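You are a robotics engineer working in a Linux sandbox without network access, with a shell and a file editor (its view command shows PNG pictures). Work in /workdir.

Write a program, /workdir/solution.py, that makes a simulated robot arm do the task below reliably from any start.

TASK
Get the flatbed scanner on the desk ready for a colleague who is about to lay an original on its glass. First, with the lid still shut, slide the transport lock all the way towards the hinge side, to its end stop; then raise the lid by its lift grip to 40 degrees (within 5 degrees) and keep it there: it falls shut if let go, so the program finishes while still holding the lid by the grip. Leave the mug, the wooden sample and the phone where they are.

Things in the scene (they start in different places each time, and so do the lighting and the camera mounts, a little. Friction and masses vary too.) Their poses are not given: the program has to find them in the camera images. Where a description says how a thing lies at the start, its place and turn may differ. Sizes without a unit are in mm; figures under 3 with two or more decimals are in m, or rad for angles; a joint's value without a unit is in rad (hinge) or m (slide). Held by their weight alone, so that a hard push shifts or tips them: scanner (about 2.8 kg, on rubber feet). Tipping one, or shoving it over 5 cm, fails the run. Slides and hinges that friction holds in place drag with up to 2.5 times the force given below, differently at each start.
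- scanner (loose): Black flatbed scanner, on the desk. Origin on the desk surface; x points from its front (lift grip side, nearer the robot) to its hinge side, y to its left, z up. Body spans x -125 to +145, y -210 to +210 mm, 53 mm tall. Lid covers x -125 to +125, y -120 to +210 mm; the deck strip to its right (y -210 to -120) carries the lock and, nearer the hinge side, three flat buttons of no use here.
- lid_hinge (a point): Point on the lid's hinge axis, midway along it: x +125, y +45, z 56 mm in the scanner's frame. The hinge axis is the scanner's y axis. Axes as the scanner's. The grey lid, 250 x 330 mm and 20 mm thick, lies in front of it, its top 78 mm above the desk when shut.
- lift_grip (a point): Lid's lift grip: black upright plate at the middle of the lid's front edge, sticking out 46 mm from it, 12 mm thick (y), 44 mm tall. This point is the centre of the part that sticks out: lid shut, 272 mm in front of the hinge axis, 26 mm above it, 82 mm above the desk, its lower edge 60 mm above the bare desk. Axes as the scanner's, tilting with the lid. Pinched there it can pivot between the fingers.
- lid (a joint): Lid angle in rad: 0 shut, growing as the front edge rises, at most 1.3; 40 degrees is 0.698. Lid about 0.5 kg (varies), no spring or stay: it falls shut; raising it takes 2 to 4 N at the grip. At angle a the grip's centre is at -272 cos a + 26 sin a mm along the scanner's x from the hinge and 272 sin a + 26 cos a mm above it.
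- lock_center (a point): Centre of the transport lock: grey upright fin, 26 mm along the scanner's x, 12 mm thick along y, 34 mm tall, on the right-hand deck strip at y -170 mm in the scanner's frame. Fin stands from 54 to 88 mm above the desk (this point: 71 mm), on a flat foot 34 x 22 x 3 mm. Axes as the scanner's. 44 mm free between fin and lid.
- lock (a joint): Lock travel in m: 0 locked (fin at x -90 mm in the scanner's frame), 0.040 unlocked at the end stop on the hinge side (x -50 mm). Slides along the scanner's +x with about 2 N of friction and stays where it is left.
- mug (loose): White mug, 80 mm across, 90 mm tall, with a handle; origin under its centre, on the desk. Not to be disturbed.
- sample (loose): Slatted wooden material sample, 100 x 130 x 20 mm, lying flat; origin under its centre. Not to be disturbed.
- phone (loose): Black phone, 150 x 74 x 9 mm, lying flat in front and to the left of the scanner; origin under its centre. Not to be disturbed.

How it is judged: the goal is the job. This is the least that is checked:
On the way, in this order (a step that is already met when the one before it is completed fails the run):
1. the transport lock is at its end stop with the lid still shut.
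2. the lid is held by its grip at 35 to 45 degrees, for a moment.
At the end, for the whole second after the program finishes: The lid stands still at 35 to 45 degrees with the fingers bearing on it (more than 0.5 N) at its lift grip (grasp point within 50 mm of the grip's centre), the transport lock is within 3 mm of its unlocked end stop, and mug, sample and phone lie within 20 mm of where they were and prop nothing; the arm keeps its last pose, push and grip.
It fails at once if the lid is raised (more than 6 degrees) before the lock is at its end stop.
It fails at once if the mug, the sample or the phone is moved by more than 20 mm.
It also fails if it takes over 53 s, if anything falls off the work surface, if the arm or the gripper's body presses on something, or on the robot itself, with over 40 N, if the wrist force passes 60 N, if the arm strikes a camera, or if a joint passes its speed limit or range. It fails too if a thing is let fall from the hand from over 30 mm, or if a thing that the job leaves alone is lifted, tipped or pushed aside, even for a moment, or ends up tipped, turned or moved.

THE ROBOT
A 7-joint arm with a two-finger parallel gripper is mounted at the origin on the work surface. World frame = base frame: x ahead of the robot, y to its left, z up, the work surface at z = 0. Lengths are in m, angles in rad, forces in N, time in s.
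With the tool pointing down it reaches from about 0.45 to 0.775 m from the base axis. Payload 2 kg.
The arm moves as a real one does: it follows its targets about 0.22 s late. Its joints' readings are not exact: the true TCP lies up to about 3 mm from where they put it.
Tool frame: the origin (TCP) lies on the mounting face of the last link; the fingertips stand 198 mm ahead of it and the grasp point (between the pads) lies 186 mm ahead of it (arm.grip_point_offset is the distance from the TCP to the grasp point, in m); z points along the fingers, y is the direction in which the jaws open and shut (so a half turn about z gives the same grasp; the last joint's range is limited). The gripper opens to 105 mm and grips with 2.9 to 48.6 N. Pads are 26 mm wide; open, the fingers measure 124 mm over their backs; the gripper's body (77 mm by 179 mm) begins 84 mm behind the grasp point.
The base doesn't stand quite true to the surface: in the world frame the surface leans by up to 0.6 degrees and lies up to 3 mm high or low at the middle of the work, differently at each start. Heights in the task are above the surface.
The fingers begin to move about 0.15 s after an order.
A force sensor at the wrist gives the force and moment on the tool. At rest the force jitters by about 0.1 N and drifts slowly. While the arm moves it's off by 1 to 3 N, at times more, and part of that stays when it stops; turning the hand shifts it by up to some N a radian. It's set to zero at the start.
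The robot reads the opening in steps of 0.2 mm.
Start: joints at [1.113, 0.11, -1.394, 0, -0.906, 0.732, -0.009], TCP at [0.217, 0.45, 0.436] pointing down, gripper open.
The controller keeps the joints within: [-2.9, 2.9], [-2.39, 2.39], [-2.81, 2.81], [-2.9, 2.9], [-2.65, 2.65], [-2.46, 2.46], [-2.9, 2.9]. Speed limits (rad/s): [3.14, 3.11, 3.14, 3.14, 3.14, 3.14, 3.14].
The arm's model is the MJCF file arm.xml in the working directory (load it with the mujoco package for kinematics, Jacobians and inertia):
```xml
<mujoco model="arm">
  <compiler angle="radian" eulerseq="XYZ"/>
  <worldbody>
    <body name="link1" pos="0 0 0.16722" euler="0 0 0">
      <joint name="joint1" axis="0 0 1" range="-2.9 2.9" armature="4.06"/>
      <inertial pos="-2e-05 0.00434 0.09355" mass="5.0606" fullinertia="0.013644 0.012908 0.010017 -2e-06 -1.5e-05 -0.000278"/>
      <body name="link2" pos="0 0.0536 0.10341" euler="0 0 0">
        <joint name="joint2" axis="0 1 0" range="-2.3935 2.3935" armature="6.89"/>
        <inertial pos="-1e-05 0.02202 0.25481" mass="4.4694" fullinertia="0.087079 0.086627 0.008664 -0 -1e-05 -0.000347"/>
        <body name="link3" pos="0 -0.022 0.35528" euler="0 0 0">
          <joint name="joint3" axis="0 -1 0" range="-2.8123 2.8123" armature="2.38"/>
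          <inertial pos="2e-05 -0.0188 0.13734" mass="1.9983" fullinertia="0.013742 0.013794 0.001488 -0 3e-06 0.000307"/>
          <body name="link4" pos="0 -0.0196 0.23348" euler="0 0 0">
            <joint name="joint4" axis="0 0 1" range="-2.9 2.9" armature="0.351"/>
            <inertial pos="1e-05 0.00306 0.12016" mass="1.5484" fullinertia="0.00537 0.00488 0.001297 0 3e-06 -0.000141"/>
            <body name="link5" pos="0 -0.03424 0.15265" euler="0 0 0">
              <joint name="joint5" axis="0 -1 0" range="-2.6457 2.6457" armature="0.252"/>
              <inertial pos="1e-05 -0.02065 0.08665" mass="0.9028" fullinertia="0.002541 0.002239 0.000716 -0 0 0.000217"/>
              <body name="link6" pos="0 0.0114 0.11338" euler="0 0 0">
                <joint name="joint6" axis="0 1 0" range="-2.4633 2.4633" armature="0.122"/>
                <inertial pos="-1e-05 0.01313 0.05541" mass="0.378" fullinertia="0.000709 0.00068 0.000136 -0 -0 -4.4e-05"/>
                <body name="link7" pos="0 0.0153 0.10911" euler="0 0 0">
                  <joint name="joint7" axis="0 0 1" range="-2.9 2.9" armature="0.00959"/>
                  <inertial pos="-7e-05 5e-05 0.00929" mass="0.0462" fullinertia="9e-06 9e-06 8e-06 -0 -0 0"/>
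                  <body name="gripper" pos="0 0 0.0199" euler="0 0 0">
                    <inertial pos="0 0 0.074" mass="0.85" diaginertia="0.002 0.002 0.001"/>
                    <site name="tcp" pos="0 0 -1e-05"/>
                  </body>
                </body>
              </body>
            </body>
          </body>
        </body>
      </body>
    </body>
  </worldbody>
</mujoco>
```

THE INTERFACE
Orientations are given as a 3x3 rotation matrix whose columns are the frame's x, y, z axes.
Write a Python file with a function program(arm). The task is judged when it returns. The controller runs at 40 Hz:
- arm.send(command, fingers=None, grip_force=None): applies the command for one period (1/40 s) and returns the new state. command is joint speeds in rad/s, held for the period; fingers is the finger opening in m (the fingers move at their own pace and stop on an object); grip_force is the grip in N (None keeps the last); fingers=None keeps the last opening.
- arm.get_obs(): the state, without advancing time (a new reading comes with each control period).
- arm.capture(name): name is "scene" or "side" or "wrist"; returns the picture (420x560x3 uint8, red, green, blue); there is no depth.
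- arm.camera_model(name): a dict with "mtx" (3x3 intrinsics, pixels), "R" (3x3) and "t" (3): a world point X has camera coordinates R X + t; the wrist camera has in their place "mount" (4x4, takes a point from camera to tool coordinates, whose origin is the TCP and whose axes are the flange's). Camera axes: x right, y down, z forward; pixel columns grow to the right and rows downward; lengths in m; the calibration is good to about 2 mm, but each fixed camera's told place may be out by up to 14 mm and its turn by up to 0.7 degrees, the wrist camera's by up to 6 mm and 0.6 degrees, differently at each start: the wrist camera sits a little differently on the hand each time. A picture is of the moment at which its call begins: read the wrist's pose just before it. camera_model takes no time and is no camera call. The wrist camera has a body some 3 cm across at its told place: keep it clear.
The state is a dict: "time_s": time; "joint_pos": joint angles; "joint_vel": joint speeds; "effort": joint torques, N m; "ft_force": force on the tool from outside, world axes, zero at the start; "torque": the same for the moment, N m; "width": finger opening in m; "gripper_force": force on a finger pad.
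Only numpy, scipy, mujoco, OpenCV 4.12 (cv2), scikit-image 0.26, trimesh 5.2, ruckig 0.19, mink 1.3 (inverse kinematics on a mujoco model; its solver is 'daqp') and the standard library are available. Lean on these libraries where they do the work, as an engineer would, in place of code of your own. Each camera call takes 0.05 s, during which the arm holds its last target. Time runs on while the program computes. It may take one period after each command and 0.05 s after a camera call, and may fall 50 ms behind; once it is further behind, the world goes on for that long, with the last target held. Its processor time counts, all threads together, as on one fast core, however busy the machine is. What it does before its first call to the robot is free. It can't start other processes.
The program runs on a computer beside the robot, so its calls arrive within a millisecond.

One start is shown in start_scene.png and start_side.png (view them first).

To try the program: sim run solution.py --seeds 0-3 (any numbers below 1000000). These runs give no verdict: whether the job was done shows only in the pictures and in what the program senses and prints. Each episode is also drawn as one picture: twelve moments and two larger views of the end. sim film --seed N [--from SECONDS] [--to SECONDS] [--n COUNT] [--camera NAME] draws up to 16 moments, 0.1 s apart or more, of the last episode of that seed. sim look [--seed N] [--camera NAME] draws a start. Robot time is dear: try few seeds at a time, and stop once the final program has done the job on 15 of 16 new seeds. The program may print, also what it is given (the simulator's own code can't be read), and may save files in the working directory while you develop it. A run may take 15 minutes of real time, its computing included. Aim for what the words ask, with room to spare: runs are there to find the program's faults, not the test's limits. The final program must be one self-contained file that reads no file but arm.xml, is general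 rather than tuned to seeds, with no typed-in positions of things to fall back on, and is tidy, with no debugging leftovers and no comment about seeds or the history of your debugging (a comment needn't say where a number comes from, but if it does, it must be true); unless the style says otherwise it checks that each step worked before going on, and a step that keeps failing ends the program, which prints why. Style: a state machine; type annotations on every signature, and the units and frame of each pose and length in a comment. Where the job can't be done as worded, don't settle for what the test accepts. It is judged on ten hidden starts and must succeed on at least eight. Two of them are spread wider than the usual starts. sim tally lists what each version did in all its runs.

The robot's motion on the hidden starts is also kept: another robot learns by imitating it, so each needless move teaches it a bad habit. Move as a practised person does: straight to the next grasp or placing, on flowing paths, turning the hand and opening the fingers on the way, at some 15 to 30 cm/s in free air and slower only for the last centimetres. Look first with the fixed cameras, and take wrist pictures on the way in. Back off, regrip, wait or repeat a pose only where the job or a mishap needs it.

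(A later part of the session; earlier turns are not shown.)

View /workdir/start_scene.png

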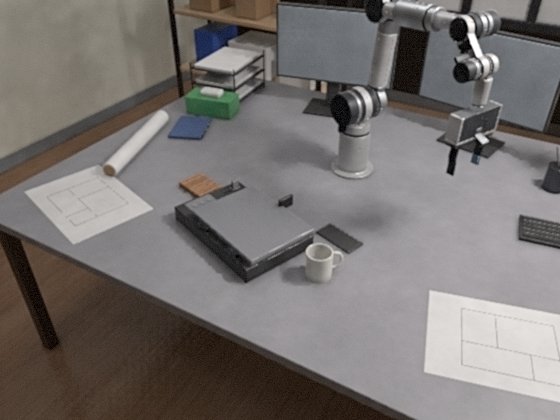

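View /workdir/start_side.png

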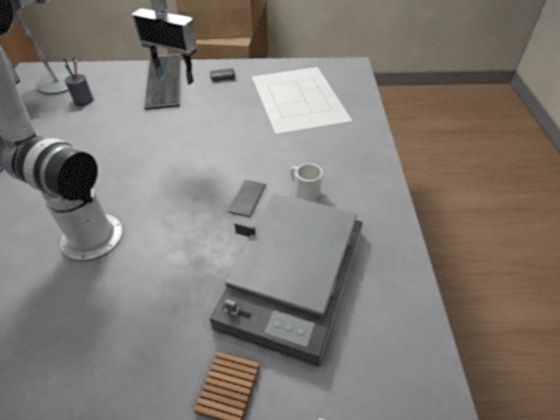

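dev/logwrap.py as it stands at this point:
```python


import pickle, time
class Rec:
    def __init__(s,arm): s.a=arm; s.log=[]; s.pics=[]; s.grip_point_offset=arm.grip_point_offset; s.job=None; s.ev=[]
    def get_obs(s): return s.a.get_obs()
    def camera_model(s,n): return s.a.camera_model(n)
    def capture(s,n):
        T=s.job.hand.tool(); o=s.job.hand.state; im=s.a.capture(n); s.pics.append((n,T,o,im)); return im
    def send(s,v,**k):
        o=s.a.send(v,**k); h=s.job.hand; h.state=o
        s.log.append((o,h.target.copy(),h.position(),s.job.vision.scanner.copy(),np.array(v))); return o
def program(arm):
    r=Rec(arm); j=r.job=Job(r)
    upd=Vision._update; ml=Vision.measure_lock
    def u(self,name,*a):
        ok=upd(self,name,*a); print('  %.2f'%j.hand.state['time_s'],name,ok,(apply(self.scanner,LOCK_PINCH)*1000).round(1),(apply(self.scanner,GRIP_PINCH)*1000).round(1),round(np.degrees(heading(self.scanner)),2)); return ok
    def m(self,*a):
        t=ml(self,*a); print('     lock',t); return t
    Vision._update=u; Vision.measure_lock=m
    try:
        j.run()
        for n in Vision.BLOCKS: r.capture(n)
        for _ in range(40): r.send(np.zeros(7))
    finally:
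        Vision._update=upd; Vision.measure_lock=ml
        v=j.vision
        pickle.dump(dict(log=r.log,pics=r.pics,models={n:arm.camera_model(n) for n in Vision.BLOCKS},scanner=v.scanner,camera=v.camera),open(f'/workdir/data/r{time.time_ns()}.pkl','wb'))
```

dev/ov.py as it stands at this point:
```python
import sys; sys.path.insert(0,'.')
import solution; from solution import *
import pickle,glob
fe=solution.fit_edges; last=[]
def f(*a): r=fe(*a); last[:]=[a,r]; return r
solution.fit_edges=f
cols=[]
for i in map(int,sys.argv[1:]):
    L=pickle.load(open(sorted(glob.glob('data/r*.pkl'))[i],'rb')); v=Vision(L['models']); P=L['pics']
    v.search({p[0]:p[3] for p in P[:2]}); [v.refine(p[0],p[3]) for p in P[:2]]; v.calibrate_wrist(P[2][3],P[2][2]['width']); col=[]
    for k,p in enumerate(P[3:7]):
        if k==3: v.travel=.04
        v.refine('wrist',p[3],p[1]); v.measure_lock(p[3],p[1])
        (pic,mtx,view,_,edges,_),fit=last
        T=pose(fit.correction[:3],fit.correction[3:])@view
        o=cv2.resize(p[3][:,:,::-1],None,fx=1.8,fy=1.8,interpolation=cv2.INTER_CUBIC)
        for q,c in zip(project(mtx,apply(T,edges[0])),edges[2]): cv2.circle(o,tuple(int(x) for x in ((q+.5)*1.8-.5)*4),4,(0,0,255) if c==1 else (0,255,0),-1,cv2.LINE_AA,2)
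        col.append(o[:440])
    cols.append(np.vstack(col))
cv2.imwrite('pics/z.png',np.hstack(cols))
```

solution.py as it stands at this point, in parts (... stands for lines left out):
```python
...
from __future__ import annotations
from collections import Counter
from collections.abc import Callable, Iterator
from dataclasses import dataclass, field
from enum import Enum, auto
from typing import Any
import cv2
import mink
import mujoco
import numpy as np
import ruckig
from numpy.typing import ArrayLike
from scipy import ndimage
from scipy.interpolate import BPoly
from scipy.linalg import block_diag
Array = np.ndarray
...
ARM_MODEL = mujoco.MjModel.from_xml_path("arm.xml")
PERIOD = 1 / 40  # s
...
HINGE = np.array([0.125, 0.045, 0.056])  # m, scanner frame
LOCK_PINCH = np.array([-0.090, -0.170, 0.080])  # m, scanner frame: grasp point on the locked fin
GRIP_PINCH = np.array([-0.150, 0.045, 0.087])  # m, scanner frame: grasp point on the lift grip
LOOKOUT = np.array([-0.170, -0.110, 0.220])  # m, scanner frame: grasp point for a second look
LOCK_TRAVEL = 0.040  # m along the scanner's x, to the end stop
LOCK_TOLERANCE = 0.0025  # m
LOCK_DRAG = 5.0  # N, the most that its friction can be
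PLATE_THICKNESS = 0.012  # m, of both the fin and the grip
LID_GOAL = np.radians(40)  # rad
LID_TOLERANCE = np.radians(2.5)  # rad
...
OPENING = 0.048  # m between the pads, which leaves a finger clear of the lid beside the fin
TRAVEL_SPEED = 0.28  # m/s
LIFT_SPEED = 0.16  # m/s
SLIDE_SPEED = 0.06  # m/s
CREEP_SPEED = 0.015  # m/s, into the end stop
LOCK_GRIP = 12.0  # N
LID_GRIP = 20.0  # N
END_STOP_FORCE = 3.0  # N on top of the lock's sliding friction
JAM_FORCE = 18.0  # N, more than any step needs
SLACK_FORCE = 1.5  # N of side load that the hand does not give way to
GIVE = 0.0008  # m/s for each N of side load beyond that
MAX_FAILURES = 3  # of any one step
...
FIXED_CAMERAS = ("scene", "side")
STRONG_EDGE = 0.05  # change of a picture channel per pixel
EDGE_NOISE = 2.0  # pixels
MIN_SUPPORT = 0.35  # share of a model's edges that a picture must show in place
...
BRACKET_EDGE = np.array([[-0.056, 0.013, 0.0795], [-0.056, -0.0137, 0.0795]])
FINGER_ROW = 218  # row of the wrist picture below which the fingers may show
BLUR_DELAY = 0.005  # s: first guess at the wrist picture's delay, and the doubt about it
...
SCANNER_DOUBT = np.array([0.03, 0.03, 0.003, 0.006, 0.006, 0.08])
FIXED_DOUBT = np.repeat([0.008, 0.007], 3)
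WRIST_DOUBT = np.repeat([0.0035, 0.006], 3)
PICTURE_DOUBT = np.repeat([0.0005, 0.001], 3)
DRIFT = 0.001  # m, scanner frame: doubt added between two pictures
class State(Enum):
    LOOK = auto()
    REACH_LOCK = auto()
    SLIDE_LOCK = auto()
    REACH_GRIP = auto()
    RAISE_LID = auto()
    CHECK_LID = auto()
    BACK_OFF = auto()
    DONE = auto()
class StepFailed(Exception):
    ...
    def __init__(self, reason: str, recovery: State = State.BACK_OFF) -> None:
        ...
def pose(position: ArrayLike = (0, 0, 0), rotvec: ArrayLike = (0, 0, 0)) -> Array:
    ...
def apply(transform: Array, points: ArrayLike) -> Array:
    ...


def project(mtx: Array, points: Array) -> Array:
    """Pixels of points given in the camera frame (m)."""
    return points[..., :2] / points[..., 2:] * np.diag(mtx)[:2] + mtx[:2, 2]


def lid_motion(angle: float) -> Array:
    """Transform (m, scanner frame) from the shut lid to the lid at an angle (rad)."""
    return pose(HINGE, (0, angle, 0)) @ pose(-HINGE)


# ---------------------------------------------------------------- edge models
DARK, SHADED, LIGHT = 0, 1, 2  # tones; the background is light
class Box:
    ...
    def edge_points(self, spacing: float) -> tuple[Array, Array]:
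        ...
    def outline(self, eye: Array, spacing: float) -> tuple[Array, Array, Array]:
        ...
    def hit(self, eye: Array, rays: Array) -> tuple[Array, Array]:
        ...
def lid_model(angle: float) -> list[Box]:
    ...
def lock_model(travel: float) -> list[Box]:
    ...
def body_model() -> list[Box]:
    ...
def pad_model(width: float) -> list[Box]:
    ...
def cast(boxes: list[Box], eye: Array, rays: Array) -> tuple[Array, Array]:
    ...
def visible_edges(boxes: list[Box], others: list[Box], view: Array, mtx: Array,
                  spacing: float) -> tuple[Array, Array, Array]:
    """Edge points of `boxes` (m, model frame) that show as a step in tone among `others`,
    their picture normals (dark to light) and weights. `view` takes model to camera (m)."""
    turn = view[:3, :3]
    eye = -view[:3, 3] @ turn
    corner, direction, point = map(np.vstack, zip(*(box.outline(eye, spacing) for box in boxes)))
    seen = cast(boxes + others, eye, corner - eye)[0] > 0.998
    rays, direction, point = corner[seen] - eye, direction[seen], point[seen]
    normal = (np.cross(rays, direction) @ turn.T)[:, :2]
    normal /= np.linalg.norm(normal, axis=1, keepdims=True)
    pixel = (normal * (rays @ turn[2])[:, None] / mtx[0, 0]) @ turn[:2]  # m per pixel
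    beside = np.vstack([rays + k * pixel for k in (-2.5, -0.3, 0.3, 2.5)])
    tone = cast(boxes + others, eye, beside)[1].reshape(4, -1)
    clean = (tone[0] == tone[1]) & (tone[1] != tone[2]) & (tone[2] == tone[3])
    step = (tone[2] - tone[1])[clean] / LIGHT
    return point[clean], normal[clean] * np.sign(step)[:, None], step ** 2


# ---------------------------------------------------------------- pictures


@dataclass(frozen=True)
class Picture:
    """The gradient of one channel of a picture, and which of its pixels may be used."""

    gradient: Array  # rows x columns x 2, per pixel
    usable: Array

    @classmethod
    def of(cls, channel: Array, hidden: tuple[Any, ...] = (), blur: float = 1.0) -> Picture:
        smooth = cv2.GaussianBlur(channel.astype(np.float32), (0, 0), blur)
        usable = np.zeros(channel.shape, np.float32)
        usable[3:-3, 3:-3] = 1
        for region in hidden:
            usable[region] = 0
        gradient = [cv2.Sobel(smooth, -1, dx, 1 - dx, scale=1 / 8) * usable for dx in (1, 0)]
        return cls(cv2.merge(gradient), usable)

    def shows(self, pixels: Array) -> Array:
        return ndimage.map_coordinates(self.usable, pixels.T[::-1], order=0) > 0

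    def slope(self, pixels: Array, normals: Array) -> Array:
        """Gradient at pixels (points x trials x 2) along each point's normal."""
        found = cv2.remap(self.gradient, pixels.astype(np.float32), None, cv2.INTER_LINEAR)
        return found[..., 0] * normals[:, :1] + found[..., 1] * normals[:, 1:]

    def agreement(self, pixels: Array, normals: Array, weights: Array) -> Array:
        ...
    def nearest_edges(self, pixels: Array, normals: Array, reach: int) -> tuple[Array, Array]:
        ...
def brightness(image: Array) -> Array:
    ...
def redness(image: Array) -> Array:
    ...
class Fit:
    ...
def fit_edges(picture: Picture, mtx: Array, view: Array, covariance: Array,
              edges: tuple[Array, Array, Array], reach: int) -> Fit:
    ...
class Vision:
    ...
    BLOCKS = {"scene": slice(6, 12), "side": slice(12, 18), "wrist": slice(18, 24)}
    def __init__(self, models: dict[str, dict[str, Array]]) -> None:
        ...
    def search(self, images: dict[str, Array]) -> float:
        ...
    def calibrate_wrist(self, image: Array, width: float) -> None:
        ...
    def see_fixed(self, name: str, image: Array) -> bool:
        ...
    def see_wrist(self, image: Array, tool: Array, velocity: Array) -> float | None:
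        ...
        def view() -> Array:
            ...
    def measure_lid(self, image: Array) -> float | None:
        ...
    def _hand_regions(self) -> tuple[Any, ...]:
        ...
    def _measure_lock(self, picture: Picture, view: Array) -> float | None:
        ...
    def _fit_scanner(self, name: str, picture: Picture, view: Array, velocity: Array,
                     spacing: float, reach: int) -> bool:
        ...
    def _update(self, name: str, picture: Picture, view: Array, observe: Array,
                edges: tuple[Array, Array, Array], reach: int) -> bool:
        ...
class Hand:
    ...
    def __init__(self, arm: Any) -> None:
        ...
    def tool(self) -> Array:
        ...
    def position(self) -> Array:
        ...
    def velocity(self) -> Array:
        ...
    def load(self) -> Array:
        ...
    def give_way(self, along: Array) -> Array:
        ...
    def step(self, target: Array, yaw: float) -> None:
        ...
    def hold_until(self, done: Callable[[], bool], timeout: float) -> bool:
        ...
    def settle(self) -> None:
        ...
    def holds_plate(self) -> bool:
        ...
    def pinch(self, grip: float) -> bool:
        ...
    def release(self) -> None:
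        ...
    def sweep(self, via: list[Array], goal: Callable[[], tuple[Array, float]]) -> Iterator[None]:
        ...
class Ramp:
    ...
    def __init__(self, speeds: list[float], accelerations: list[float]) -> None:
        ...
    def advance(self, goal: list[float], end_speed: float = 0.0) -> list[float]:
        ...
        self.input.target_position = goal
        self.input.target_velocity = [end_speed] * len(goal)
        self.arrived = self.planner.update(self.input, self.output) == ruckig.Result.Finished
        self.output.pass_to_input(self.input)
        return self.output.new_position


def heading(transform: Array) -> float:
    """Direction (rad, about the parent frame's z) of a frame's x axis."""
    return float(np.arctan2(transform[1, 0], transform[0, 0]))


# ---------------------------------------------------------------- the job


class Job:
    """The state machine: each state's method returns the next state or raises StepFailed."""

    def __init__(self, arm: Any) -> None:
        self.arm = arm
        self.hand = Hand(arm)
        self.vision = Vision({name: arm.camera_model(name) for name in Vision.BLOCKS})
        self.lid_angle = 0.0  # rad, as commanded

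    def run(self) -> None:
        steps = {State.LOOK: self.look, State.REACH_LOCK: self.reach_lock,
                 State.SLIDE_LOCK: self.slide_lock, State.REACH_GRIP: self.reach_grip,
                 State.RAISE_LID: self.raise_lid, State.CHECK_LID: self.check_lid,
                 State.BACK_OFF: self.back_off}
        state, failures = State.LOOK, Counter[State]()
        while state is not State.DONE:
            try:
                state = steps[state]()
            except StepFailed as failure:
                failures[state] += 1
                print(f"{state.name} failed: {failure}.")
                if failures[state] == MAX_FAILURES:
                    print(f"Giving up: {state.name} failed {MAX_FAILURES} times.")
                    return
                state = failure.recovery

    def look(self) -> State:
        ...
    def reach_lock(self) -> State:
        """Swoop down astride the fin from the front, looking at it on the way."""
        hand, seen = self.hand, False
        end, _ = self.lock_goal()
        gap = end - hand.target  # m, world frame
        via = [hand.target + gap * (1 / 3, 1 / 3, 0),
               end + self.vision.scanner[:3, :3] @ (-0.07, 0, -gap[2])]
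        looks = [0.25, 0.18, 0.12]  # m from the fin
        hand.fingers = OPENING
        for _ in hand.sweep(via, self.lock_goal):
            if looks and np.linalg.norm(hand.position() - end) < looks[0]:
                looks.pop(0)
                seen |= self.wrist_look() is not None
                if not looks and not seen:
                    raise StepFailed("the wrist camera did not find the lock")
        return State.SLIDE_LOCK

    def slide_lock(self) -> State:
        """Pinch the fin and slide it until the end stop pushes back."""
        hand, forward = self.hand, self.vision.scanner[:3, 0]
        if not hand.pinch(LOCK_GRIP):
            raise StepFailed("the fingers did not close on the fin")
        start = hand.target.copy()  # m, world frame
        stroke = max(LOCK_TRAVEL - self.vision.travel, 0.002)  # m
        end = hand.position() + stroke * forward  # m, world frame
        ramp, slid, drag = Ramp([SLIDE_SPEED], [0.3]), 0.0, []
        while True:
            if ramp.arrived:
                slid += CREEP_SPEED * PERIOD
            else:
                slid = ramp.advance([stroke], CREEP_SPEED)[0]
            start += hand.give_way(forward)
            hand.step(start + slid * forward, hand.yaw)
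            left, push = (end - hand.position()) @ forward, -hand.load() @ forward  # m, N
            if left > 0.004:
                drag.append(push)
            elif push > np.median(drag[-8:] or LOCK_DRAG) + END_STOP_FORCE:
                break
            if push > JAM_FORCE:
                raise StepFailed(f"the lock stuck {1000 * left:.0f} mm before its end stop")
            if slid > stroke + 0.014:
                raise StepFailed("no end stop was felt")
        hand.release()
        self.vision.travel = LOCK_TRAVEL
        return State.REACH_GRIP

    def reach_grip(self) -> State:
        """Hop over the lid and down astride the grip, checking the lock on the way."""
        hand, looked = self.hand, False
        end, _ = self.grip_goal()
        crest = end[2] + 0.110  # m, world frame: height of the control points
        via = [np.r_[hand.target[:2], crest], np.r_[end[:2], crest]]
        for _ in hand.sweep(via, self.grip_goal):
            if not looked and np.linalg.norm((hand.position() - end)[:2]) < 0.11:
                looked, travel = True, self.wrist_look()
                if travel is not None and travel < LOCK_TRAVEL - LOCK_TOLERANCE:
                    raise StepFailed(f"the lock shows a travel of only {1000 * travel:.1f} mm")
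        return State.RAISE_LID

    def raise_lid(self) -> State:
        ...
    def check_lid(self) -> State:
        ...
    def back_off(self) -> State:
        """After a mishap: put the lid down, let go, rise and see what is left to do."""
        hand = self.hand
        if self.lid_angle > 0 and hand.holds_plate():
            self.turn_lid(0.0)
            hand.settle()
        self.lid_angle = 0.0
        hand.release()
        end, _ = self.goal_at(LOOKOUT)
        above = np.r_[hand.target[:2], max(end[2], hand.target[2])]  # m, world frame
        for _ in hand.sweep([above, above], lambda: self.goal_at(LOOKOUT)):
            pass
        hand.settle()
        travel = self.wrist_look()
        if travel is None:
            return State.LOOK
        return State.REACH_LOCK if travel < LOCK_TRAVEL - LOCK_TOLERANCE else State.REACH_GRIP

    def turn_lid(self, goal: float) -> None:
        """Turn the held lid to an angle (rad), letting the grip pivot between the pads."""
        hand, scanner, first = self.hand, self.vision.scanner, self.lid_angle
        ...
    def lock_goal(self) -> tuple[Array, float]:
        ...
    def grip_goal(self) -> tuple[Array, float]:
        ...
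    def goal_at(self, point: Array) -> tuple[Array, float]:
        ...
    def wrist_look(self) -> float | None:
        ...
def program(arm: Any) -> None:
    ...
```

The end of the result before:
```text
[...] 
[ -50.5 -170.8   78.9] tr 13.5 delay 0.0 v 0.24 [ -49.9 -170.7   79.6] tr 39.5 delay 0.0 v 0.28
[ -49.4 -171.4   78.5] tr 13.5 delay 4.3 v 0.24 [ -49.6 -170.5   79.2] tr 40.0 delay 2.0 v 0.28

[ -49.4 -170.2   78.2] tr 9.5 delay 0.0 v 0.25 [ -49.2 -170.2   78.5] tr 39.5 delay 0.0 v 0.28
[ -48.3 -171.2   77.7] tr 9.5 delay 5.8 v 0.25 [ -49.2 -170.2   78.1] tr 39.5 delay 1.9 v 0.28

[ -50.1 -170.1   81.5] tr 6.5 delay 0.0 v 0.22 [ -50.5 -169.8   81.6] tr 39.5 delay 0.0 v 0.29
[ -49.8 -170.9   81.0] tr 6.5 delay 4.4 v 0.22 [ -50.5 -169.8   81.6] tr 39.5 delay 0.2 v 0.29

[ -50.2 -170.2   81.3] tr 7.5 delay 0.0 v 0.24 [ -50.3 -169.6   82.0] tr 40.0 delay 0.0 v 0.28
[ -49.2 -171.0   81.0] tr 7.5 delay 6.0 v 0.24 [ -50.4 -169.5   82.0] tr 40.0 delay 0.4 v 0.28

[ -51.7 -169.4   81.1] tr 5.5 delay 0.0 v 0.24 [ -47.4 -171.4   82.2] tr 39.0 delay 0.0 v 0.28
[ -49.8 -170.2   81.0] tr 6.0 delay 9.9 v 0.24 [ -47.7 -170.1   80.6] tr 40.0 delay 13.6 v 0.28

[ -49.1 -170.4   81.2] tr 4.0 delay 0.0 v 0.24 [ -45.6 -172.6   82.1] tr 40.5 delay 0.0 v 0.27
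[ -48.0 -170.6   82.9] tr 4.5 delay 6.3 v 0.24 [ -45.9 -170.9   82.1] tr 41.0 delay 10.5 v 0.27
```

```bash
cd /workdir; python - <<'E'
s=open('solution.py').read()
def rep(a,b):
    global s
    assert s.count(a)==1,(a,s.count(a)); s=s.replace(a,b)
rep('''                if travel is not None and travel < LOCK_TRAVEL - LOCK_TOLERANCE:
                    raise StepFailed(f"the lock shows a travel of only {1000 * travel:.1f} mm")
''','''                if travel is None:
                    print("The lock's end stop was felt, but the camera could not confirm it.")
                elif travel < LOCK_TRAVEL - LOCK_TOLERANCE:
                    raise StepFailed(f"the lock shows a travel of only {1000 * travel:.1f} mm")
                else:
                    print(f"The lock is at its end stop: travel {1000 * travel:.1f} mm.")
''')
rep('''        end, _ = self.lock_goal()
''','''        end, _ = self.lock_goal()  # m, world frame
''')
rep('''        end, _ = self.grip_goal()
''','''        end, _ = self.grip_goal()  # m, world frame
''')
rep('''        end, _ = self.goal_at(LOOKOUT)
''','''        end, _ = self.goal_at(LOOKOUT)  # m, world frame
''')
rep('''        via = [hand.target + gap * (1 / 3, 1 / 3, 0),
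''','''        via = [hand.target + gap * (1 / 3, 1 / 3, 0),  # m, world frame
''')
rep("np.r_[end[:2], crest]]\n","np.r_[end[:2], crest]]  # m, world frame\n")
rep("Ramp([SLIDE_SPEED], [0.3]), 0.0, []\n","Ramp([SLIDE_SPEED], [0.3]), 0.0, []  # slid in m, drag in N\n")
rep('''    def run(self) -> None:
''','''    def run(self) -> None:
        """Step through the states until the job is done or one of them keeps failing."""
''')
rep('''    def shows(self, pixels: Array) -> Array:
''','''    def shows(self, pixels: Array) -> Array:
        """Which of the pixels (column, row) may be used."""
''')
rep('''blur: float = 1.0) -> Picture:
''','''blur: float = 1.0) -> Picture:
        """From a channel, the index regions to leave out and a smoothing radius (pixels)."""
''')
i=s.index('def heading('); j=s.index('# ---------------------------------------------------------------- the job'); h=s[i:j]; s=s[:i]+s[j:]
rep('def lid_motion(',h+'def lid_motion(')
open('solution.py','w').write(s)
E
awk 'length>100' solution.py; sed -n 1,125p solution.py; sim run solution.py --seeds 100-107
```

```text
"""Unlock a flatbed scanner, then raise its lid to 40 degrees and hold it there.

The scanner is found by fitting an edge model to the fixed cameras' pictures and to wrist
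pictures taken on the way in. The hand points down throughout: it pinches the lock's fin and
slides it to the end stop, then pinches the lift grip and carries it round the hinge.

Frames: world (the arm's base); tool (TCP, z along the fingers); camera (x right, y down,
z forward); scanner (origin on the desk, x towards the hinge, y to its left, z up).
"""
from __future__ import annotations

from collections import Counter
from collections.abc import Callable, Iterator
from dataclasses import dataclass, field
from enum import Enum, auto
from typing import Any

import cv2
import mink
import mujoco
import numpy as np
import ruckig
from numpy.typing import ArrayLike
from scipy import ndimage
from scipy.interpolate import BPoly
from scipy.linalg import block_diag

Array = np.ndarray

cv2.setNumThreads(1)
ARM_MODEL = mujoco.MjModel.from_xml_path("arm.xml")
PERIOD = 1 / 40  # s

# The scanner
HINGE = np.array([0.125, 0.045, 0.056])  # m, scanner frame
LOCK_PINCH = np.array([-0.090, -0.170, 0.080])  # m, scanner frame: grasp point on the locked fin
GRIP_PINCH = np.array([-0.150, 0.045, 0.087])  # m, scanner frame: grasp point on the lift grip
LOOKOUT = np.array([-0.170, -0.110, 0.220])  # m, scanner frame: grasp point for a second look
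LOCK_TRAVEL = 0.040  # m along the scanner's x, to the end stop
LOCK_TOLERANCE = 0.0025  # m
LOCK_DRAG = 5.0  # N, the most that its friction can be
PLATE_THICKNESS = 0.012  # m, of both the fin and the grip
LID_GOAL = np.radians(40)  # rad
LID_TOLERANCE = np.radians(2.5)  # rad

# Motion
OPENING = 0.048  # m between the pads, which leaves a finger clear of the lid beside the fin
TRAVEL_SPEED = 0.28  # m/s
LIFT_SPEED = 0.16  # m/s
SLIDE_SPEED = 0.06  # m/s
CREEP_SPEED = 0.015  # m/s, into the end stop
LOCK_GRIP = 12.0  # N
LID_GRIP = 20.0  # N
END_STOP_FORCE = 3.0  # N on top of the lock's sliding friction
JAM_FORCE = 18.0  # N, more than any step needs
SLACK_FORCE = 1.5  # N of side load that the hand does not give way to
GIVE = 0.0008  # m/s for each N of side load beyond that
MAX_FAILURES = 3  # of any one step

# Vision
FIXED_CAMERAS = ("scene", "side")
STRONG_EDGE = 0.05  # change of a picture channel per pixel
EDGE_NOISE = 2.0  # pixels
MIN_SUPPORT = 0.35  # share of a model's edges that a picture must show in place
# m, tool frame: ends of the edge of the gripper's bracket that juts into the wrist picture
BRACKET_EDGE = np.array([[-0.056, 0.013, 0.0795], [-0.056, -0.0137, 0.0795]])
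FINGER_ROW = 218  # row of the wrist picture below which the fingers may show
BLUR_DELAY = 0.005  # s: first guess at the wrist picture's delay, and the doubt about it
# Standard deviations of position (m) and turn (rad) in the frame of the thing concerned
SCANNER_DOUBT = np.array([0.03, 0.03, 0.003, 0.006, 0.006, 0.08])
FIXED_DOUBT = np.repeat([0.008, 0.007], 3)
WRIST_DOUBT = np.repeat([0.0035, 0.006], 3)
PICTURE_DOUBT = np.repeat([0.0005, 0.001], 3)
DRIFT = 0.001  # m, scanner frame: doubt added between two pictures


class State(Enum):
    LOOK = auto()
    REACH_LOCK = auto()
    SLIDE_LOCK = auto()
    REACH_GRIP = auto()
    RAISE_LID = auto()
    CHECK_LID = auto()
    BACK_OFF = auto()
    DONE = auto()


class StepFailed(Exception):
    """A step's check did not pass: why, and the state that recovers from it."""

    def __init__(self, reason: str, recovery: State = State.BACK_OFF) -> None:
        super().__init__(reason)
        self.recovery = recovery


# ---------------------------------------------------------------- geometry


def pose(position: ArrayLike = (0, 0, 0), rotvec: ArrayLike = (0, 0, 0)) -> Array:
    """4x4 transform from a position (m) and a rotation vector (rad)."""
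    out = np.eye(4)
    out[:3, :3] = cv2.Rodrigues(np.array(rotvec, float))[0]
    out[:3, 3] = position
    return out


def apply(transform: Array, points: ArrayLike) -> Array:
    """Take points (m) through a 4x4 transform."""
    return np.asarray(points) @ transform[:3, :3].T + transform[:3, 3]


def project(mtx: Array, points: Array) -> Array:
    """Pixels of points given in the camera frame (m)."""
    return points[..., :2] / points[..., 2:] * np.diag(mtx)[:2] + mtx[:2, 2]


def heading(transform: Array) -> float:
    """Direction (rad, about the parent frame's z) of a frame's x axis."""
    return float(np.arctan2(transform[1, 0], transform[0, 0]))


def lid_motion(angle: float) -> Array:
    """Transform (m, scanner frame) from the shut lid to the lid at an angle (rad)."""
    return pose(HINGE, (0, angle, 0)) @ pose(-HINGE)

seed 100: ran (11.29 s, 0.27 s of it while the program computed)
  peaks (forces smoothed over 0.04 s; joint_speed as a share of its limit): {'wrist_N': 11.67, 'joint_speed': 0.22}
  printed:
    The lock's end stop was felt, but the camera could not confirm it.
    Done: the lid is held at 40.0 degrees.
seed 101: ran (11.94 s, 0.27 s of it while the program computed)
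  peaks (forces smoothed over 0.04 s; joint_speed as a share of its limit): {'wrist_N': 13.22, 'joint_speed': 0.29}
  printed:
    The lock is at its end stop: travel 39.5 mm.
    Done: the lid is held at 42.0 degrees.
seed 102: ran (11.51 s, 0.28 s of it while the program computed)
  peaks (forces smoothed over 0.04 s; joint_speed as a share of its limit): {'wrist_N': 13.56, 'joint_speed': 0.23}
  printed:
    The lock is at its end stop: travel 39.5 mm.
    Done: the lid is held at 40.2 degrees.
seed 103: ran (12.18 s, 0.28 s of it while the program computed)
  peaks (forces smoothed over 0.04 s; joint_speed as a share of its limit): {'wrist_N': 11.63, 'joint_speed': 0.26}
  printed:
    The lock is at its end stop: travel 39.5 mm.
    Done: the lid is held at 39.2 degrees.
seed 104: ran (11.07 s, 0.22 s of it while the program computed)
  peaks (forces smoothed over 0.04 s; joint_speed as a share of its limit): {'wrist_N': 12.07, 'joint_speed': 0.23}
  printed:
    The lock is at its end stop: travel 39.5 mm.
    Done: the lid is held at 40.5 degrees.
seed 105: ran (11.46 s, 0.26 s of it while the program computed)
  peaks (forces smoothed over 0.04 s; joint_speed as a share of its limit): {'wrist_N': 12.99, 'joint_speed': 0.24}
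  printed:
    The lock is at its end stop: travel 39.5 mm.
    Done: the lid is held at 40.0 degrees.
seed 106: ran (11.82 s, 0.27 s of it while the program computed)
  peaks (forces smoothed over 0.04 s; joint_speed as a share of its limit): {'wrist_N': 11.03, 'joint_speed': 0.25}
  printed:
    The lock is at its end stop: travel 39.5 mm.
    Done: the lid is held at 39.8 degrees.
seed 107: ran (11.84 s, 0.22 s of it while the program computed)
  peaks (forces smoothed over 0.04 s; joint_speed as a share of its limit): {'wrist_N': 12.38, 'joint_speed': 0.24}
  printed:
    The lock is at its end stop: travel 39.5 mm.
    Done: the lid is held at 40.5 degrees.
seed 100 drawn, picture: /workdir/pics/film_42_100.png
seed 101 drawn, picture: /workdir/pics/film_42_101.png
seed 102 drawn, picture: /workdir/pics/film_42_102.png
seed 103 drawn, picture: /workdir/pics/film_42_103.png
seed 104 drawn, picture: /workdir/pics/film_42_104.png
seed 105 drawn, picture: /workdir/pics/film_42_105.png
seed 106 drawn, picture: /workdir/pics/film_42_106.png
seed 107 drawn, picture: /workdir/pics/film_42_107.png
8 run
```

View /workdir/pics/film_42_100.png

View /workdir/pics/film_42_101.png

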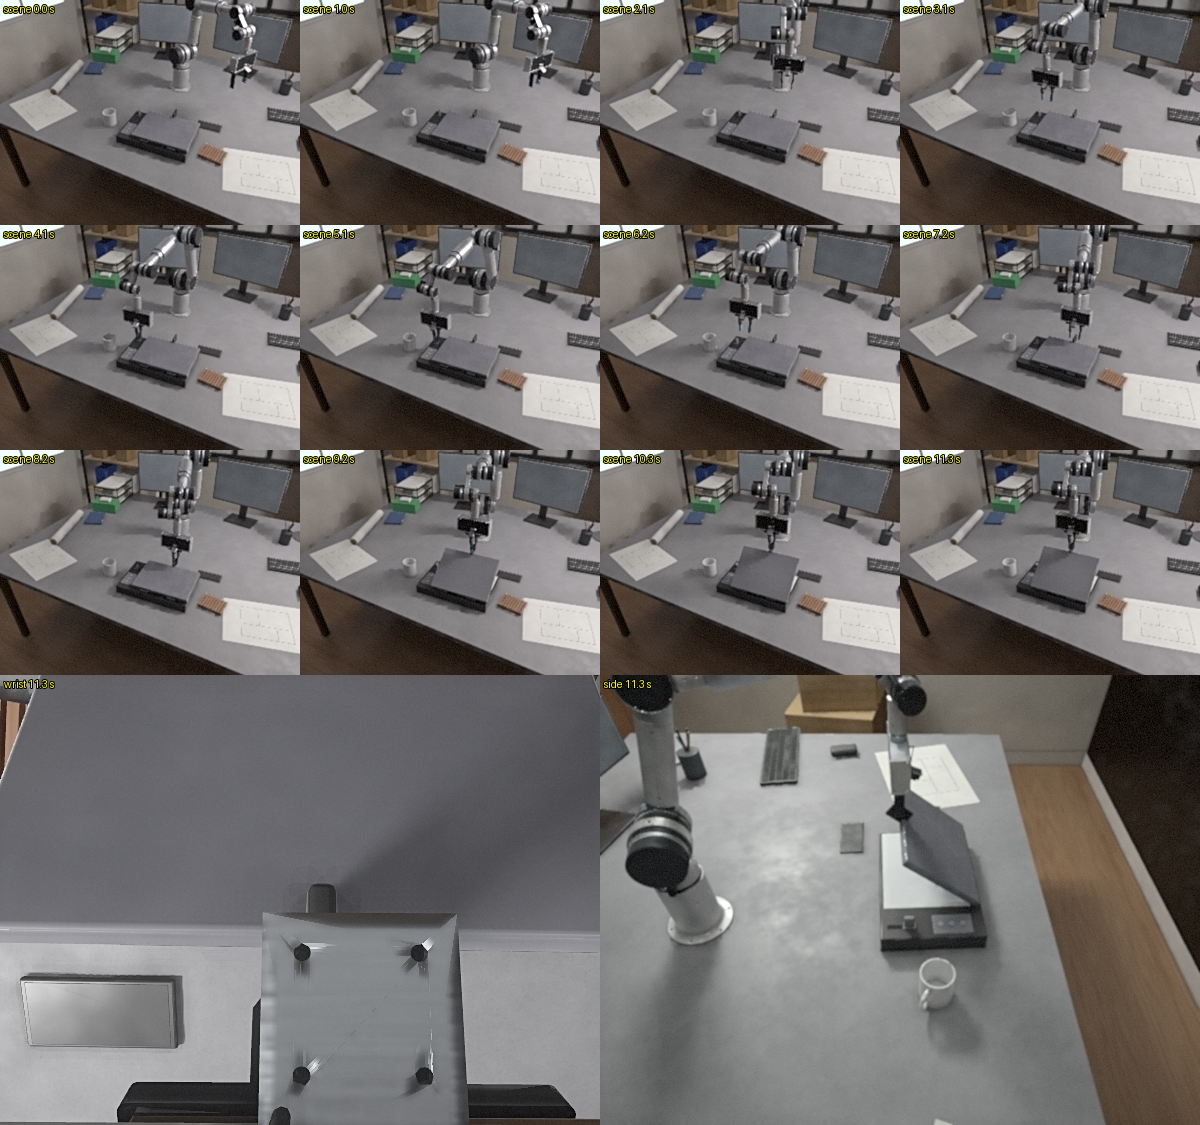

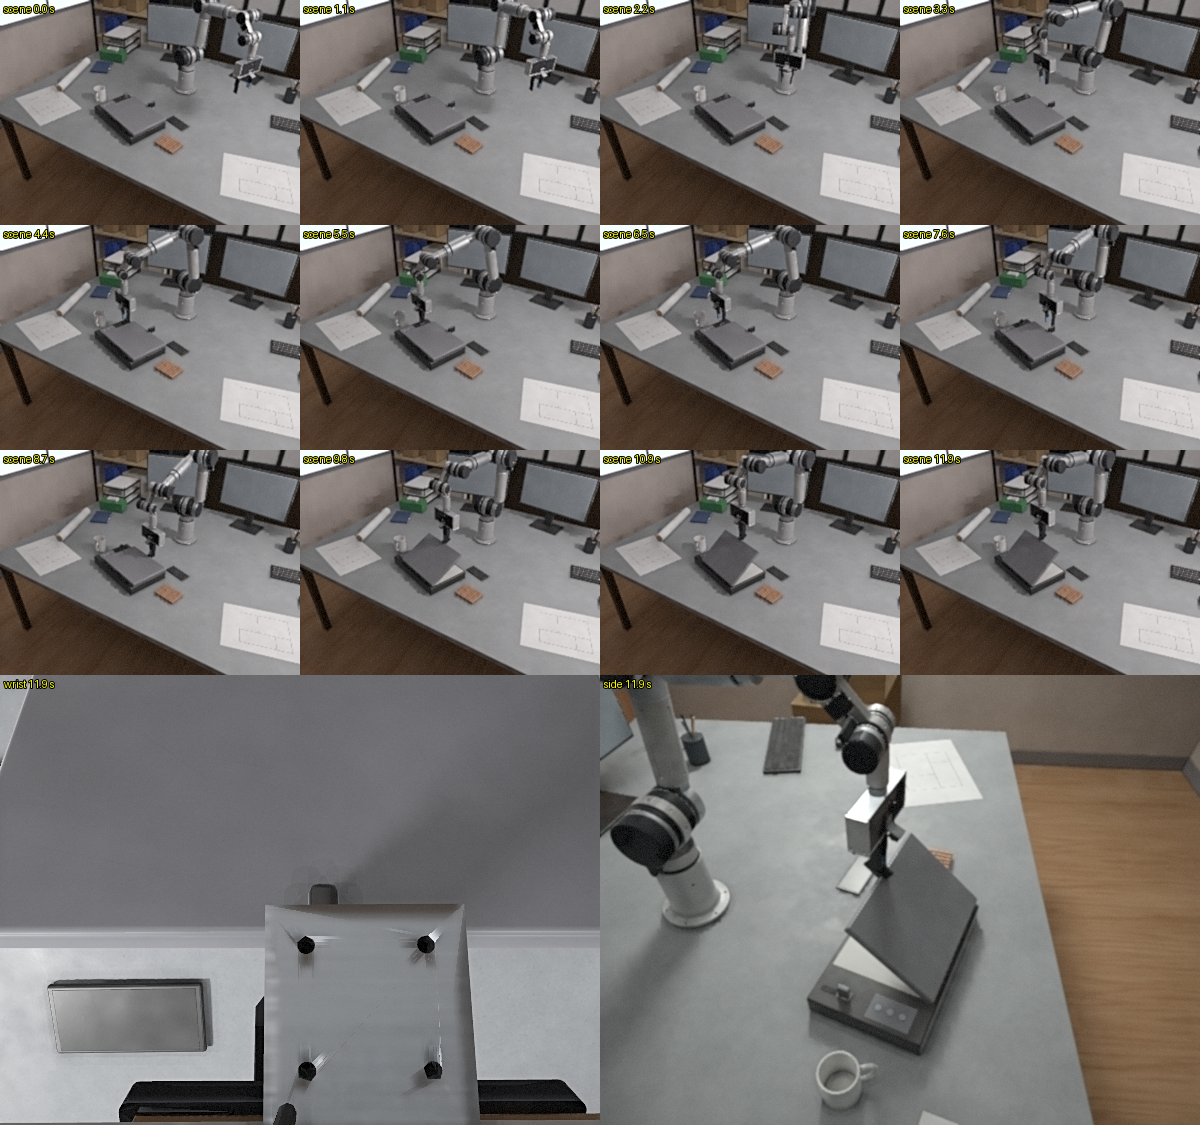

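```bash
cd /workdir; python - <<'E'
s=open('dev/logwrap.py').read().replace('Vision.measure_lock','Vision._measure_lock'); open('dev/logwrap.py','w').write(s)
E
cat solution.py dev/logwrap.py > dev/run.py; sim run dev/run.py --seeds 100-101 | grep -v drawn
cat > dev/lid2.py <<'E'
import sys; sys.path.insert(0,'.')
from solution import *
from dataclasses import replace
import pickle,glob
np.set_printoptions(precision=2,suppress=True,linewidth=220)
for f in sorted(glob.glob('data/r*.pkl')):
    L=pickle.load(open(f,'rb')); v=Vision(L['models']); v.scanner=L['scanner']; v.camera=L['camera']
    ims={p[0]:p[3] for p in L['pics'][-3:-1]}; o=[round(np.degrees(heading(v.scanner))),np.degrees(v.measure_lid(ims['side']))]
    t=np.radians(np.arange(-15,15.1,.25)); S=[]
    for n in ('side','scene'):
        view,mtx=v.camera[n]@v.scanner,v.mtx[n]
        P,N,W=visible_edges([replace(b,top=DARK,side=DARK) for b in lid_model(LID_GOAL)],[],view,mtx,.008)
        tr=np.stack([apply(view@lid_motion(a),P) for a in t],1)
        sc=np.tanh(abs(Picture.of(brightness(ims[n])).slope(project(mtx,tr),N))/.1).mean(0); S.append(sc)
        o+=[n,40+np.degrees(t[sc.argmax()]).round(2),(sc.max()-np.median(sc)).round(2)]
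    sc=sum(S)/2; o+=['both',40+np.degrees(t[sc.argmax()]).round(2),(sc.max()-np.median(sc)).round(2)]
    print(*o)
E
python dev/lid2.py; sed -i 's/v.refine(p\[0\],p\[3\])/v.see_fixed(p[0],p[3])/; s/v.refine(.wrist.,p\[3\],p\[1\]); v.measure_lock(p\[3\],p\[1\])/v.see_wrist(p[3],p[1],np.zeros(3))/' dev/ov.py; python dev/ov.py -2 -1
```

View /workdir/pics/z.png

```text
seed 100: ran (12.44 s, 0.27 s of it while the program computed)
  peaks (forces smoothed over 0.04 s; joint_speed as a share of its limit): {'wrist_N': 11.67, 'joint_speed': 0.22}
  printed:
      0.00 scene True [533.9 -48.2  81.1] [463.6 163.7  87.8] 2.76
      0.00 side True [531.7 -52.9  80.2] [459.1 158.2  86.3] 3.38
      0.00 wrist True [531.7 -52.9  80.2] [459.1 158.2  86.3] 3.38
      2.42 wrist True [531.6 -61.9  80.2] [458.4 149.   86.3] 3.56
         lock None
      2.74 wrist True [531.8 -60.7  81.1] [458.5 150.2  87.3] 3.58
         lock 0.006500000000000001
      3.02 wrist True [532.5 -60.   81.6] [459.1 150.8  87.8] 3.6
         lock 0.006
      6.49 wrist True [529.2 -59.8  82.2] [455.9 151.1  88.2] 3.58
         lock None
    The lock's end stop was felt, but the camera could not confirm it.
    Done: the lid is held at 40.0 degrees.
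seed 101: ran (13.09 s, 0.27 s of it while the program computed)
  peaks (forces smoothed over 0.04 s; joint_speed as a share of its limit): {'wrist_N': 13.22, 'joint_speed': 0.29}
  printed:
      0.00 scene True [ 415.6 -269.5   80.4] [434.8 -47.1  86.8] -20.52
      0.00 side True [ 409.9 -272.    79.1] [427.6 -49.4  85.3] -20.13
      0.00 wrist True [ 409.9 -272.    79.1] [427.6 -49.4  85.3] -20.13
      2.97 wrist True [ 408.3 -268.3   78.2] [427.3 -45.9  84.3] -20.5
         lock None
      3.27 wrist True [ 405.8 -268.1   78. ] [424.9 -45.7  84.8] -20.52
         lock 0.004
      3.54 wrist True [ 405.3 -268.6   78.2] [424.4 -46.3  85.4] -20.51
         lock 0.0045000000000000005
      7.17 wrist True [ 405.3 -270.    77.6] [424.5 -47.6  84.8] -20.53
         lock 0.03950000000000001
    The lock is at its end stop: travel 39.5 mm.
    Done: the lid is held at 42.0 degrees.
2 run
9 39.5 side 40.0 0.33 scene 38.5 0.18 both 40.0 0.25
-11 39.5 side 39.25 0.39 scene 39.75 0.21 both 39.5 0.32
-17 40.75 side 41.25 0.38 scene 39.5 0.18 both 40.5 0.27
-12 39.75 side 40.0 0.37 scene 38.75 0.19 both 39.75 0.28
18 39.25 side 39.75 0.37 scene 39.75 0.07 both 39.75 0.23
-19 41.5 side 41.75 0.29 scene 41.0 0.26 both 41.5 0.28
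-18 40.0 side 40.0 0.35 scene 41.75 0.14 both 40.75 0.22
-11 39.25 side 39.5 0.3 scene 40.5 0.11 both 39.5 0.2
4 40.0 side 39.75 0.36 scene 38.25 0.2 both 39.25 0.28
-21 42.0 side 41.75 0.32 scene 40.0 0.26 both 41.0 0.3
```

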